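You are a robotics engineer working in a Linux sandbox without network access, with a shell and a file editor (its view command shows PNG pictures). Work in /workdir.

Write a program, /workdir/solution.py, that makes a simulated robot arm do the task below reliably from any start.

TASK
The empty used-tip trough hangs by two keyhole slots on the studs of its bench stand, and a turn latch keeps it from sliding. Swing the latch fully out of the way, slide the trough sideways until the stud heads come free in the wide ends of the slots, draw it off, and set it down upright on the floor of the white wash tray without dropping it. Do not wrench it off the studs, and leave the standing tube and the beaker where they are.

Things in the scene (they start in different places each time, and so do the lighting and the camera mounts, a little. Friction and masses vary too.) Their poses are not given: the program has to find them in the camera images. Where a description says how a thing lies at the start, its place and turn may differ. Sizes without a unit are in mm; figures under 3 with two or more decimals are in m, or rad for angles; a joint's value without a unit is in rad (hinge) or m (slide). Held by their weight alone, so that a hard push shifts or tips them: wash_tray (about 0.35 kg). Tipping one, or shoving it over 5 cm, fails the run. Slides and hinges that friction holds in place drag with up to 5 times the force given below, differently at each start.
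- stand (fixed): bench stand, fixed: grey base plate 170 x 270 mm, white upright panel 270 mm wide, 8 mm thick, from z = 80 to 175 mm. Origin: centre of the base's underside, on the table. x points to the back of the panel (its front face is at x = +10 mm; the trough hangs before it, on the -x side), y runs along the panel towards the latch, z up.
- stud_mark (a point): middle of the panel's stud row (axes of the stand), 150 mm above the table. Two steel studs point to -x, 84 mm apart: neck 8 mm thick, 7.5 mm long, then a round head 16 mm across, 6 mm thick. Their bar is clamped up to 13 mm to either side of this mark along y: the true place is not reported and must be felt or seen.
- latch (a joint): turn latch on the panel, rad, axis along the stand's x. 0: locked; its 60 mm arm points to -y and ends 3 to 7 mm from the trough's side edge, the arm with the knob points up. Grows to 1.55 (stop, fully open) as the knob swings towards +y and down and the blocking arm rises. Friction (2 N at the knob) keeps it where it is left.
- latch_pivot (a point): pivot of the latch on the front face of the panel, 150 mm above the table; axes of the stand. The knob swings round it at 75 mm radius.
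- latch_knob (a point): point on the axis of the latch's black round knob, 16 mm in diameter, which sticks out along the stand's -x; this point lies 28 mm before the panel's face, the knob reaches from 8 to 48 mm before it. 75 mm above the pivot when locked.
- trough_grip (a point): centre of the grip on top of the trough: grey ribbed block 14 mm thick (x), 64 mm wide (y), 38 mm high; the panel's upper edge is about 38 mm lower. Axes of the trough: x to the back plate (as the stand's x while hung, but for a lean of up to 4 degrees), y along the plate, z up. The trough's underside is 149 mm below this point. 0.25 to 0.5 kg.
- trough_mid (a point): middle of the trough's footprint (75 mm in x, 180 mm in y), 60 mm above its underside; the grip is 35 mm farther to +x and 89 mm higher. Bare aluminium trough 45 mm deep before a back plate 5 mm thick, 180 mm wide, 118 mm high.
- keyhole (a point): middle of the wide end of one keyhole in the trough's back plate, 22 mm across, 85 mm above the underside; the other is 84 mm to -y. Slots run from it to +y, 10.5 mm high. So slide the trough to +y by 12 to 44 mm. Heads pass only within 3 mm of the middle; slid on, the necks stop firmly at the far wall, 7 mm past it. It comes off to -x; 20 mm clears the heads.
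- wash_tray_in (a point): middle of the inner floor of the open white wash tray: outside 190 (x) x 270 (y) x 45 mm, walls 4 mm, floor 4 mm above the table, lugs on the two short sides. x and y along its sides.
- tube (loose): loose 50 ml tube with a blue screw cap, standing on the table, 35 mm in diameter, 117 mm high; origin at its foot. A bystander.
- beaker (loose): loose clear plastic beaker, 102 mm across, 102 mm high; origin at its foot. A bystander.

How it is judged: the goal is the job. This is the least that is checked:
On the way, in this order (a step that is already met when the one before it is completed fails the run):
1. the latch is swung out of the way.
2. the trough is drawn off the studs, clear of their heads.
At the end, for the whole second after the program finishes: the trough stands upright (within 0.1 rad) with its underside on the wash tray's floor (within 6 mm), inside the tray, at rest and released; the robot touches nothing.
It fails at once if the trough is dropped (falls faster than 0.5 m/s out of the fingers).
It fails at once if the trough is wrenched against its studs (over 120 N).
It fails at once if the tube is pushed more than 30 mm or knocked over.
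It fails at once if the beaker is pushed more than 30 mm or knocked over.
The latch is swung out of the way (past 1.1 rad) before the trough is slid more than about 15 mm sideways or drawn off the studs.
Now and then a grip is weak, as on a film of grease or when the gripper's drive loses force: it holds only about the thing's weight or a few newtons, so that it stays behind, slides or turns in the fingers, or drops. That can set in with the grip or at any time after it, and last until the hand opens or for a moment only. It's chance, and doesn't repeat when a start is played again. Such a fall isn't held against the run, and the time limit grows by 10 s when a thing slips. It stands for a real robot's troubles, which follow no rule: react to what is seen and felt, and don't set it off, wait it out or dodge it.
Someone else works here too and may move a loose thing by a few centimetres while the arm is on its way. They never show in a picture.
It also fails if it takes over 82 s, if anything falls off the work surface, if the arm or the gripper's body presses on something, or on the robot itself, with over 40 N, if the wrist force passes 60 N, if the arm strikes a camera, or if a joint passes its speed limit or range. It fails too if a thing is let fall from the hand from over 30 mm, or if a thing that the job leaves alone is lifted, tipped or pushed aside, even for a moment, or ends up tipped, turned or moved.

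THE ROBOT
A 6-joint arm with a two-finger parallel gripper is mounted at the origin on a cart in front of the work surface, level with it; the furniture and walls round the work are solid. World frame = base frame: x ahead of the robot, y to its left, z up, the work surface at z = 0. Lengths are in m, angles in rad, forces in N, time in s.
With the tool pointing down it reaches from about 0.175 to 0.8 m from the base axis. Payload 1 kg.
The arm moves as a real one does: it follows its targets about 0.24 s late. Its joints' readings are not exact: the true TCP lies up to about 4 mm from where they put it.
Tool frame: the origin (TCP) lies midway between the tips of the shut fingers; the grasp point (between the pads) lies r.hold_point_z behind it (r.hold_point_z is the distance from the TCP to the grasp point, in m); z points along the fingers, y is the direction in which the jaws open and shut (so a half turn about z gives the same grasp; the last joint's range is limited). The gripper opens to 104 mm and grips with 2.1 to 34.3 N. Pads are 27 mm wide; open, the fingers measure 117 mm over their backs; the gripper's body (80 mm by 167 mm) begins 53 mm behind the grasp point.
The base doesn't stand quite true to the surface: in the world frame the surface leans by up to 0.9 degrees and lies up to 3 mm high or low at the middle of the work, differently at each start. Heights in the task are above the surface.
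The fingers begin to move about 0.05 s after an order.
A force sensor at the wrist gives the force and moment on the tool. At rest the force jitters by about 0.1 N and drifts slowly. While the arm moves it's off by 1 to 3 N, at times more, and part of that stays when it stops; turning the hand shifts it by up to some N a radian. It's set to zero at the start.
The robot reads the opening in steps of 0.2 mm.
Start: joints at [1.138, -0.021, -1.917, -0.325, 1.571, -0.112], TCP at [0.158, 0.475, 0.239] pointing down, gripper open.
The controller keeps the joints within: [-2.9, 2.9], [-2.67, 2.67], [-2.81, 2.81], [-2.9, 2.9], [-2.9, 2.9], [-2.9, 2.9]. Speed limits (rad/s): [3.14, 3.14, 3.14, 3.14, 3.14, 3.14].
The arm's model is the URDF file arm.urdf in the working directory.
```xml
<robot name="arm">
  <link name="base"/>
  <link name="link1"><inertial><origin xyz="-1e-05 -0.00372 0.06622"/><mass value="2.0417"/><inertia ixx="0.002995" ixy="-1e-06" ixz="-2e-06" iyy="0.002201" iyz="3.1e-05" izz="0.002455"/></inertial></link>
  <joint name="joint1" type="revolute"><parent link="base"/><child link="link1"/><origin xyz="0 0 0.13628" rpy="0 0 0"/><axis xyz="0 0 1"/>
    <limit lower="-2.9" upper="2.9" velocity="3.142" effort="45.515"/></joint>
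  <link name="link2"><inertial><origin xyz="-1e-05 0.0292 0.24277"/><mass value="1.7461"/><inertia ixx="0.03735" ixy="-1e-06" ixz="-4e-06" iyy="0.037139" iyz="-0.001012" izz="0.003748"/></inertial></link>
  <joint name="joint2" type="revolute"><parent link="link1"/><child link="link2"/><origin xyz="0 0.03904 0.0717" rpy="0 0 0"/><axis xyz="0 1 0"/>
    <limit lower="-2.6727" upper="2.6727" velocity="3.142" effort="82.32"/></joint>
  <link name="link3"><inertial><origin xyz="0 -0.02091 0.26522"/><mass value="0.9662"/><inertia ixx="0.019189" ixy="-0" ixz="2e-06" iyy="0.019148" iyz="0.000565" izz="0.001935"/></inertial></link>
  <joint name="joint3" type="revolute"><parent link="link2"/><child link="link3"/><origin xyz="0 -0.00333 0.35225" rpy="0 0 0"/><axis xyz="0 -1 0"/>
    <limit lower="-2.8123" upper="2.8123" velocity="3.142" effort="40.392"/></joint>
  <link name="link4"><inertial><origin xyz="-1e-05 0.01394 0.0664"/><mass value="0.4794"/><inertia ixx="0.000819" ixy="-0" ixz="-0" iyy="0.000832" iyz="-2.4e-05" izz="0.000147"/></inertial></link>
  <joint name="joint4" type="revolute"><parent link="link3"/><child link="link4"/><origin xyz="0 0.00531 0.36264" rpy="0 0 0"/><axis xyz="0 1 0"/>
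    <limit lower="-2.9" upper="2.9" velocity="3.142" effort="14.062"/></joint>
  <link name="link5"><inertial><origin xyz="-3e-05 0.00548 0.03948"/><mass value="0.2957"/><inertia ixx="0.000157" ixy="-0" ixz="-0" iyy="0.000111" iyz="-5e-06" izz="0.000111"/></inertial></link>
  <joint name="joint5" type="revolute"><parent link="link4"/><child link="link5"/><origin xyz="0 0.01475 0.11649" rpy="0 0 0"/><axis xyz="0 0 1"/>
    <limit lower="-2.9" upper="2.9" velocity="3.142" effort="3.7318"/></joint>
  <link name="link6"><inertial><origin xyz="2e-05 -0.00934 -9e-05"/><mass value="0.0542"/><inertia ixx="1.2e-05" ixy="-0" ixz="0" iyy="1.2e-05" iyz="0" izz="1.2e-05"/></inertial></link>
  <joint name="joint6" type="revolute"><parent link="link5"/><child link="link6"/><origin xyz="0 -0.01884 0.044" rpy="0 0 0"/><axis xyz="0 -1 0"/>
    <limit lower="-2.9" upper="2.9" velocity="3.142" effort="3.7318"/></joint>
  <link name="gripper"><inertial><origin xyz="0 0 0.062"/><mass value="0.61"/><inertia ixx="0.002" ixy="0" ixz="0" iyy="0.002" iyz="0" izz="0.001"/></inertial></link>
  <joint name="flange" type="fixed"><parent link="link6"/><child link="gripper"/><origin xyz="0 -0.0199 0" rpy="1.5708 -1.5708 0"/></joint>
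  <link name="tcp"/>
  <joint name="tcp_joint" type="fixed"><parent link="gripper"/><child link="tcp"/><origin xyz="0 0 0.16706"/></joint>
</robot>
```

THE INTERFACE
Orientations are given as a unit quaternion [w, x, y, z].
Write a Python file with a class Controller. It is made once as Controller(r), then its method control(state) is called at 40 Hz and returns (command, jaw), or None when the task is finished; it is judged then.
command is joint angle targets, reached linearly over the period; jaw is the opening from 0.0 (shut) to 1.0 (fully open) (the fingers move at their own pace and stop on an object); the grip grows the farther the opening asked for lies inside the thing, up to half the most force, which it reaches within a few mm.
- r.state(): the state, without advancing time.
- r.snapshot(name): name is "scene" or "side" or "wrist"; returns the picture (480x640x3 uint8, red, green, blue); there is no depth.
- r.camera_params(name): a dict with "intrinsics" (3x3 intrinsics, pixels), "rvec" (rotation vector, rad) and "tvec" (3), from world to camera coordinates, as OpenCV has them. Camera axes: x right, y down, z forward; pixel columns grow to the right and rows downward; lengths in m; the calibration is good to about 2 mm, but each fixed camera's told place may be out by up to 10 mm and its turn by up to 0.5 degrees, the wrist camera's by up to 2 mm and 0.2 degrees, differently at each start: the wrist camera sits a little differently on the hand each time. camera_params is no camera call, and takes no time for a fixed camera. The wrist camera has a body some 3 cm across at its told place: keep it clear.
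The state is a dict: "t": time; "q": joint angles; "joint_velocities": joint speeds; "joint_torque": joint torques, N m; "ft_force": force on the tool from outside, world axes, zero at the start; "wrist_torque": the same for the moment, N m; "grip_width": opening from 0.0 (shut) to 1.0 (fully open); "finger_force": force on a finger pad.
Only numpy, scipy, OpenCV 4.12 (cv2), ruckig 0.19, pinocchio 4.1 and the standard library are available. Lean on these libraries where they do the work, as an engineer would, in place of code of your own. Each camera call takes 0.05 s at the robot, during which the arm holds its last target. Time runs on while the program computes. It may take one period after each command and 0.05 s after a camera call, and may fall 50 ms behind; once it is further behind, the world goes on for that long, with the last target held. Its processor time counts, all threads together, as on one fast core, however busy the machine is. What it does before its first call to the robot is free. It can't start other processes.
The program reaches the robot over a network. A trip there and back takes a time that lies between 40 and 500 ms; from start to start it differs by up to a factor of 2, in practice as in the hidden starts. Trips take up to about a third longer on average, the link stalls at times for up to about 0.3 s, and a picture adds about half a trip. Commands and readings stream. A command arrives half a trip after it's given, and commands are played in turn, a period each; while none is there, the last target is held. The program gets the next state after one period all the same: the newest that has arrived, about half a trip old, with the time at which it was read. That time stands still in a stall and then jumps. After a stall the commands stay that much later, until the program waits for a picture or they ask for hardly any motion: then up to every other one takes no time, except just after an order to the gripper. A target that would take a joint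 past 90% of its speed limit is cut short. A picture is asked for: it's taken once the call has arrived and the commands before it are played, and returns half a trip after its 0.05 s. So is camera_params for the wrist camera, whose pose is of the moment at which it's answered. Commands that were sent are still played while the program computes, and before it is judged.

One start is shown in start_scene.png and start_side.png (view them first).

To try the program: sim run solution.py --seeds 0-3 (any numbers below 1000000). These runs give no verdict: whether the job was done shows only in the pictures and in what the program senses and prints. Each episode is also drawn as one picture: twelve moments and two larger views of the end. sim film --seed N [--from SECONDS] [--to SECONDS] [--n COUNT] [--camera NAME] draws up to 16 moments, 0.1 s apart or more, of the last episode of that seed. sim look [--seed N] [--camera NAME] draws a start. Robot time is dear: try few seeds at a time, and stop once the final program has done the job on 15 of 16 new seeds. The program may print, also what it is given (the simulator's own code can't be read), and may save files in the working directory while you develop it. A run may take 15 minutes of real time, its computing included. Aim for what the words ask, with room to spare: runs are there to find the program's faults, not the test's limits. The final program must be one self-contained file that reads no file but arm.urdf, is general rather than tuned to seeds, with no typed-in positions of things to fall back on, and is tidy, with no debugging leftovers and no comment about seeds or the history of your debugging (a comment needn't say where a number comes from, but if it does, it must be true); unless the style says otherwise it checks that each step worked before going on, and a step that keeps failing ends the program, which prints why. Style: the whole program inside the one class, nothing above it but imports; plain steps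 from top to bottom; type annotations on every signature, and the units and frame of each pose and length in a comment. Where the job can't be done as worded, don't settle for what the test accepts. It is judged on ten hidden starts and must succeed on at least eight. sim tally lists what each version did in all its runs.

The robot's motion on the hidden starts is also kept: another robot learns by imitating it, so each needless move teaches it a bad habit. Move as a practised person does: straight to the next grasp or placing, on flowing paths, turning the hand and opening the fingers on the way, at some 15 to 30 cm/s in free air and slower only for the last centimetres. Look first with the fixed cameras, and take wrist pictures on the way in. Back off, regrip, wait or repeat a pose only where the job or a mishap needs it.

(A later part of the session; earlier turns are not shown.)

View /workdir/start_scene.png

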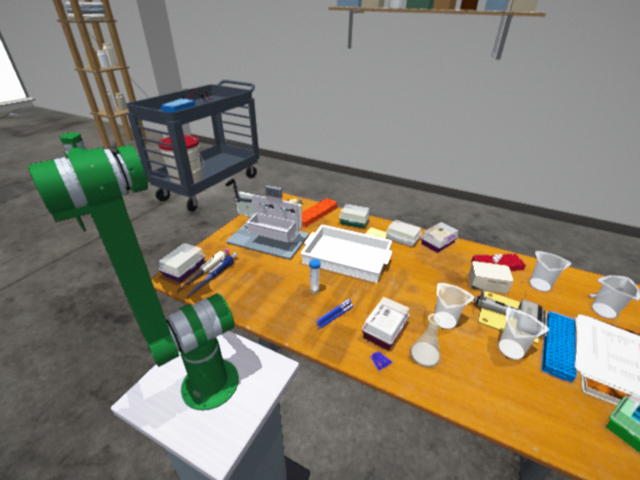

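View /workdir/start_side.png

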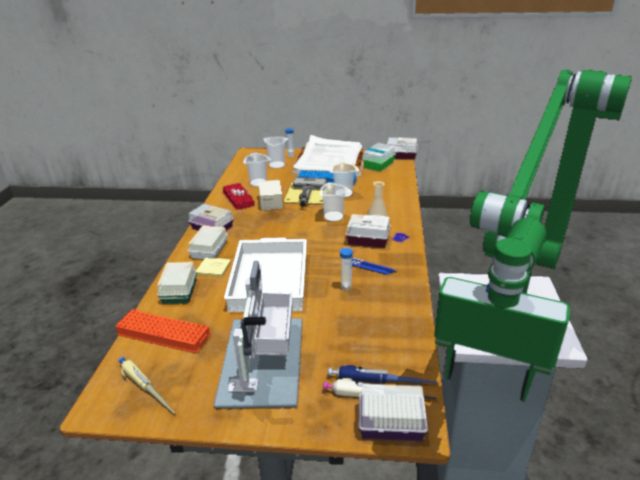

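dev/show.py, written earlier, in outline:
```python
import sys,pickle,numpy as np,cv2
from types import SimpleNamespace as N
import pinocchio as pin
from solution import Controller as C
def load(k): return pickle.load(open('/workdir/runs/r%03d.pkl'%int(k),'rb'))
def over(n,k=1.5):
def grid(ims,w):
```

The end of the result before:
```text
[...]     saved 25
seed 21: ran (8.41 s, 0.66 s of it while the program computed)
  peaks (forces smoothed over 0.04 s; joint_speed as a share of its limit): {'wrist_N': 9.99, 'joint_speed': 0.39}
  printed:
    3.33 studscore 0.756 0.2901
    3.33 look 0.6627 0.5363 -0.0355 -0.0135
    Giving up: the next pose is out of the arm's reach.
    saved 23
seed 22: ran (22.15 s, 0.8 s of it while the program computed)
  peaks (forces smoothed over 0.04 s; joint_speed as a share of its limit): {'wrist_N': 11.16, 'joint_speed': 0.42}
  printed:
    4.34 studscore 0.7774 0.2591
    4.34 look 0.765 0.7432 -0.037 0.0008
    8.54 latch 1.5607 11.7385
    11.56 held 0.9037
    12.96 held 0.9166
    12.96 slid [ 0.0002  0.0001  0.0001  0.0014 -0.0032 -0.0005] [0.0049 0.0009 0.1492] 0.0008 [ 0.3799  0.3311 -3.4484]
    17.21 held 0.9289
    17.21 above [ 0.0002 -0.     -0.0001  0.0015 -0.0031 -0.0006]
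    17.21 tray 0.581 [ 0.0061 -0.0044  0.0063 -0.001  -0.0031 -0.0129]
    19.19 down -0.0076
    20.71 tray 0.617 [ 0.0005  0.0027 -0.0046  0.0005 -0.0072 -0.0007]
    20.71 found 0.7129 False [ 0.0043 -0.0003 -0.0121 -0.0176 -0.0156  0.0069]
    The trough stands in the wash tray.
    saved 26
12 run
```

```bash
cd /workdir; python3 - <<'E'
import sys;sys.path.insert(0,'dev')
from show import *
np.set_printoptions(precision=3,suppress=True,linewidth=200)
log,notes,*_=load(23);print(c.vector(notes[-1]['stand']))
for s,T,j in log[100::12]+log[-1:]:print(s['t'],s['q'])
ims=[]
for k,nm in ((24,'gripped'),(22,'gripped'),(18,'look'),(25,'tray'),(18,'tray'),(22,'tray')):
    log,notes,*_=load(k);ims+=[over(n,1.4) for n in notes if n['name']==nm][:1]
grid([i[:600,120:770] for i in ims],3)
E
```

View /workdir/pics/s.png

```text
[ 0.595  0.179  0.003 -0.012  0.006 -0.159]
3.7167 [ 0.508  0.106 -2.07  -1.116  1.246 -1.052]
4.025 [ 0.472  0.128 -1.979 -0.954  1.311 -1.047]
4.325 [ 0.4    0.231 -1.733 -0.6    1.446 -1.051]
4.6333 [ 0.344  0.372 -1.486 -0.307  1.543 -1.068]
4.925 [ 0.354  0.427 -1.445 -0.285  1.555 -1.054]
5.225 [ 0.42   0.504 -1.302 -0.142  1.435 -0.989]
5.525 [ 0.483  0.61  -1.126  0.04   1.307 -0.905]
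5.8333 [ 0.537  0.745 -0.921  0.247  1.188 -0.812]
6.125 [ 0.576  0.892 -0.702  0.463  1.092 -0.72 ]
6.425 [ 0.596  1.016 -0.514  0.637  1.032 -0.646]
6.725 [ 0.606  1.101 -0.378  0.752  1.002 -0.606]
6.9917 [ 0.611  1.178 -0.248  0.85   0.982 -0.577]
```

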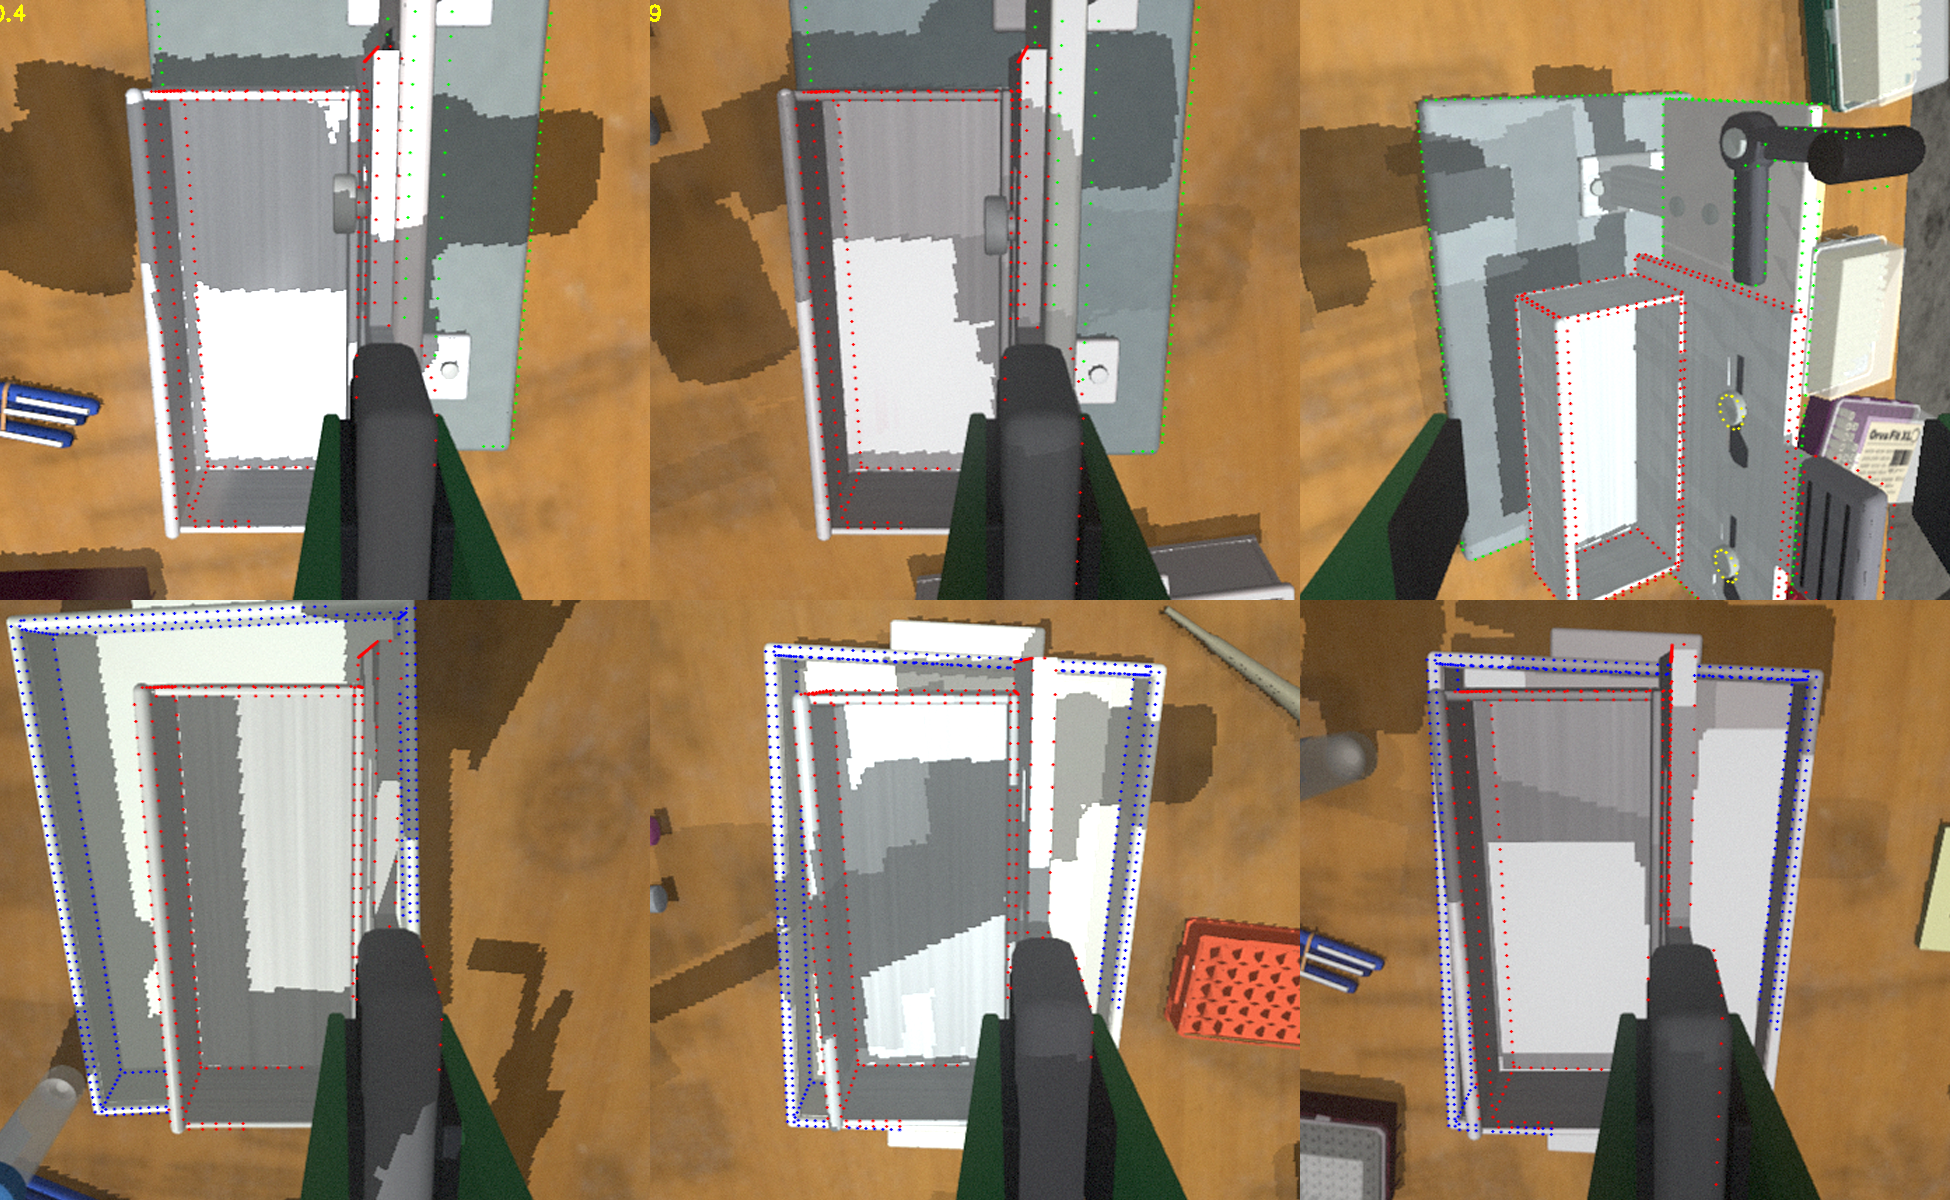

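```bash
cd /workdir; cat > dev/cal2.py <<'E'
import sys,glob;sys.path.insert(0,'dev')
from show import *
cv2.setNumThreads(1);I=np.eye(4)
def collect(name,first=False):
    it=[]
    for k in list(range(5,11))+list(range(15,27)):
        log,notes,*_=load(k)
        it+=[(mkview(n),n,notes) for n in notes if n['name']==name and 'matrix' in n]
    return it
def q(v,B,T,oth):
    P,G=c.outline(v,[(b,T@t) for b,t in B],oth,.004);uv,nn=c.project(v.matrix,P,G);g,st=c.nearest_edges(v,uv,nn,2);return np.mean(st*np.exp(-(g/.8)**2))
def opt(p,sc):
    for it in range(2):
        for k in p:
            cs=p[k]+np.array([-2,-1,-.5,0,.5,1,2] if it<1 else [-1,-.5,0,.5,1]);cs=cs[cs>=.5] if k[0]=='r' else cs
            s=[sc({**p,k:x}) for x in cs];p[k]=float(cs[np.argmax(s)])
        print(p,max(s),flush=True)
    sc(p,True)
if sys.argv[1]=='tray':
    items=collect('tray')
    def build(p):
        r,o,z,w=p['r'],p['o'],p['z'],p['w'];X,Y=95+o,135+o
        return 1e-3*np.array([[-X,2*r-X,-Y,Y,z-2*r,z,r],[X-2*r,X,-Y,Y,z-2*r,z,r],[-X,X,-Y,2*r-Y,z-2*r,z,r],[-X,X,Y-2*r,Y,z-2*r,z,r],[w-95,95-w,w-135,135-w,3.9,4,0]])
    def sc(p,verb=False):
        B=[(build(p) if p else c.TRAY,I)];t=[];dz=[]
        for v,n,notes in items:
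            oth=[(c.TROUGH,n['trough'])];best=[]
            for d in(0,-.006):
                T,s=c.refine(v,B,n['tray']@c.pose((0,0,d)),(.005,.005,.005,.008,.008,.03),oth);best.append((q(v,B,T,oth),s,T))
            b=max(best,key=lambda x:x[0]);t.append(b[:2])
            dn=[m for m in notes if m['name']=='down'][0]
            dz.append((np.linalg.inv(b[2])@dn['trough']@np.r_[c.UNDERSIDE,1])[2]-.004)
        if verb: np.set_printoptions(precision=2);print(np.array(t)[:,1],np.array(dz)*1e3)
        return np.mean(t,0)[0]
    print(sc(None,True));opt(dict(r=3.,o=1.,z=47.,w=4.),sc)
else:
    items=collect('look');c.latch_angle=0
    def build(p):
        return 1e-3*np.array([[-85,85,-135,135,0,p['bz'],p['r']],[10+p['ix'],18-p['ix'],-135+p['iy'],135-p['iy'],80+p['ib'],175-p['it'],0]])
    def sc(p,verb=False):
        t=[];d=[]
        for v,n,notes in items:
            B=[(build(p),I),(c.LATCH,c.pose(c.PIVOT,(-.05,0,0)))];oth=[(c.TROUGH,n['trough'])]
            T,s=c.refine(v,B,n['stand'],(.005,.005,.005,.01,.01,.02),oth);t.append(q(v,B,T,oth));d.append(c.vector(np.linalg.inv(n['stand'])@T))
        if verb: print(np.array(d)*1e3,np.mean(d,0)*1e3)
        return np.mean(t)
    opt(dict(bz=10.,r=2.5,ix=0.,iy=0.,ib=0.,it=0.),sc)
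E
export OMP_NUM_THREADS=1; (python3 dev/cal2.py tray > dev/o1 2>&1 & python3 dev/cal2.py stand > dev/o2 2>&1; wait); cat dev/o1 dev/o2
cat > dev/reach.py <<'E'
import sys,glob,itertools;sys.path.insert(0,'dev')
from show import *
np.set_printoptions(precision=2)
S=np.array([c.vector([n for n in load(k)[1] if n['name']=='look'][0]['stand']) for k in range(27)]);print(S[S[:,1]>0].min(0),S[S[:,1]>0].max(0),S[S[:,1]<0].min(0),S[S[:,1]<0].max(0))
for L,lo,hi,add in((.55,0,0,0),(.55,-.15,.5,0),(.5,-.1,.55,.05),(.45,-.1,.55,.1)):
  print(L,lo,hi,add)
  for x,y,yaw in [(.62,.23,-.26),(.62,.23,.26),(.48,.12,.26),(.48,.12,-.26),(.52,-.08,.26),(.52,-.33,.26),(.62,-.33,.26),(.62,-.08,-.26)]:
    St=c.pose((x,y,0),(0,0,yaw));q=np.array([.4,.2,-1.6,-.2,1.57,-1.]);low=1;e=-9
    try:
      for a in np.linspace(0,1.68,20):
        k=c.PIVOT+[-.033,.075*np.sin(a),.075*np.cos(a)];r=St[:3,:3].T@(St@np.r_[k,1])[:3]
        b=np.clip(np.arctan(np.sin(L*a)*r[1]/r[0])+add,lo,hi)
        T=St@c.hand(k,lean=L*a)@c.pose(rotvec=(0,0,0));T=St@c.pose(k,(-L*a,0,0))@c.hand((0,0,0),back=b)@c.pose((-.024,0,.014))
        T0=c.forward(q)
        for u in np.linspace(0,1,10 if a==0 else 2): q=c.inverse(c.between(T0,T,u),q)
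        low=min(low,*[c.data.oMi[j].translation[2] for j in(4,5,6)]);e=max(e,q[2])
      print('  ',x,y,yaw,'elbow %.2f lowest wrist joint %.3f back %.2f'%(e,low,b))
    except RuntimeError: print('  ',x,y,yaw,'FAIL',a)
E
python3 dev/reach.py
```

```text
[0.62 0.62 0.57 0.61 0.55 0.59 0.56 0.54 0.45 0.55 0.63 0.58 0.6  0.59 0.6  0.54 0.63 0.54 0.48 0.58 0.64 0.63 0.58 0.6  0.63 0.61 0.59 0.59 0.58 0.6  0.42 0.44 0.59 0.61] [ -3.8   -3.68   4.47  -1.83   1.81   0.3    2.66   1.91  -0.33  -4.33  -4.58  -4.12   0.8   -1.66  -2.17  -5.22  -0.95   0.66  -7.13   7.32  -1.46  -2.17  -7.95  -3.94   0.57  -3.38 -12.43  -4.61
  -7.77  -3.01  -9.75  -4.3   -7.7   -3.14]
0.4375668802602463
{'r': 3.0, 'o': 3.0, 'z': 48.0, 'w': 4.0} 0.6864377738627969
{'r': 4.0, 'o': 3.5, 'z': 47.5, 'w': 4.0} 0.741122540418055
[0.93 0.94 0.96 0.94 0.91 0.92 0.96 0.95 0.71 0.9  0.88 0.88 0.86 0.88 0.77 0.91 0.94 0.94 0.75 0.85 0.85 0.93 0.79 0.92 0.84 0.9  0.82 0.94 0.73 0.93 0.71 0.76 0.86 0.92] [-2.84 -3.06 -1.62 -2.01 -1.89 -2.35 -3.76 -4.11 -2.26 -3.19 -3.22 -3.46 -2.16 -2.36 -2.06 -2.33 -2.04 -2.35 -2.21 -1.87 -2.18 -2.38 -2.59 -3.33 -1.85 -2.85 -6.6  -6.95 -4.14 -3.77 -2.4  -2.56 -1.76
 -2.49]
{'bz': 12.0, 'r': 0.5, 'ix': 0.5, 'iy': 0.0, 'ib': 0.0, 'it': 0.5} 0.6092206438089263
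{'bz': 12.0, 'r': 1.0, 'ix': 0.0, 'iy': 0.0, 'ib': 1.0, 'it': 1.0} 0.6346830769112057
[[ 0.2 -0.1  0.3 -0.8  2.1 -1.2]
 [-0.6  0.1  1.6  1.7  0.3  6.6]
 [ 0.2  0.   1.   1.4 -2.3  6.2]
 [ 0.2 -0.   0.7  1.3  1.3  1.8]
 [ 0.3 -0.3  0.5 -2.2  3.4  3.8]
 [ 0.5 -0.2 -0.  -1.5  2.7  0.2]
 [ 0.1 -0.1  1.1  0.1 -2.   3.3]
 [ 0.1 -0.1  1.2 -5.6 -0.2 -0.8]
 [ 1.1 -0.5  0.8 -0.7 -5.1 10.3]
 [ 0.8  0.1 -2.   2.7 -3.2 -1.2]
 [ 0.2 -0.2  1.1 -1.7 -1.2  3. ]
 [ 0.1 -0.2  1.  -1.1  1.5  3.5]
 [ 0.  -0.1  1.3 -1.6 -2.2  1.8]
 [ 0.3 -0.4  1.  -3.5  0.8  3. ]
 [ 0.3 -0.2  1.1 -2.9  1.3 -1. ]
 [ 0.1 -0.1  0.8  2.4 -0.2  3.9]
 [ 0.2 -0.2  0.8 -4.8  0.2  0.8]
 [ 0.  -0.1  0.7 -0.1  2.2  5.4]] [ 0.2 -0.1  0.7 -0.9 -0.   2.7]
[ 0.49  0.07 -0.01 -0.01 -0.01 -0.19] [0.59 0.2  0.01 0.01 0.01 0.11] [ 0.54 -0.32 -0.   -0.01 -0.01 -0.18] [ 0.63 -0.1   0.    0.01  0.    0.18]
0.55 0 0 0
   0.62 0.23 -0.26 FAIL 1.0610526315789472
   0.62 0.23 0.26 elbow -0.99 lowest wrist joint 0.265 back 0.00
   0.48 0.12 0.26 elbow -1.74 lowest wrist joint 0.265 back 0.00
   0.48 0.12 -0.26 elbow -1.06 lowest wrist joint 0.265 back 0.00
   0.52 -0.08 0.26 elbow -2.04 lowest wrist joint 0.265 back 0.00
   0.52 -0.33 0.26 elbow -1.87 lowest wrist joint 0.199 back 0.00
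   0.62 -0.33 0.26 elbow -1.57 lowest wrist joint 0.204 back 0.00
   0.62 -0.08 -0.26 elbow -1.08 lowest wrist joint 0.265 back 0.00
0.55 -0.15 0.5 0
   0.62 0.23 -0.26 elbow -0.57 lowest wrist joint 0.252 back 0.50
   0.62 0.23 0.26 elbow -1.42 lowest wrist joint 0.260 back 0.31
   0.48 0.12 0.26 elbow -2.02 lowest wrist joint 0.260 back 0.31
   0.48 0.12 -0.26 elbow -1.54 lowest wrist joint 0.252 back 0.50
   0.52 -0.08 0.26 elbow -2.04 lowest wrist joint 0.265 back -0.03
   0.52 -0.33 0.26 elbow -1.87 lowest wrist joint 0.230 back -0.15
   0.62 -0.33 0.26 elbow -1.57 lowest wrist joint 0.235 back -0.15
   0.62 -0.08 -0.26 elbow -1.53 lowest wrist joint 0.259 back 0.35
0.5 -0.1 0.55 0.05
   0.62 0.23 -0.26 elbow -0.81 lowest wrist joint 0.258 back 0.55
   0.62 0.23 0.26 elbow -1.48 lowest wrist joint 0.268 back 0.34
   0.48 0.12 0.26 elbow -2.06 lowest wrist joint 0.269 back 0.34
   0.48 0.12 -0.26 elbow -1.65 lowest wrist joint 0.258 back 0.55
   0.52 -0.08 0.26 elbow -2.08 lowest wrist joint 0.275 back 0.02
   0.52 -0.33 0.26 elbow -1.90 lowest wrist joint 0.236 back -0.10
   0.62 -0.33 0.26 elbow -1.61 lowest wrist joint 0.241 back -0.10
   0.62 -0.08 -0.26 elbow -1.59 lowest wrist joint 0.267 back 0.38
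0.45 -0.1 0.55 0.1
   0.62 0.23 -0.26 elbow -0.91 lowest wrist joint 0.266 back 0.55
   0.62 0.23 0.26 elbow -1.52 lowest wrist joint 0.276 back 0.37
   0.48 0.12 0.26 elbow -2.10 lowest wrist joint 0.276 back 0.37
   0.48 0.12 -0.26 elbow -1.71 lowest wrist joint 0.266 back 0.55
   0.52 -0.08 0.26 elbow -2.12 lowest wrist joint 0.284 back 0.08
   0.52 -0.33 0.26 elbow -1.93 lowest wrist joint 0.251 back -0.10
   0.62 -0.33 0.26 elbow -1.65 lowest wrist joint 0.256 back -0.10
   0.62 -0.08 -0.26 elbow -1.63 lowest wrist joint 0.274 back 0.41
```

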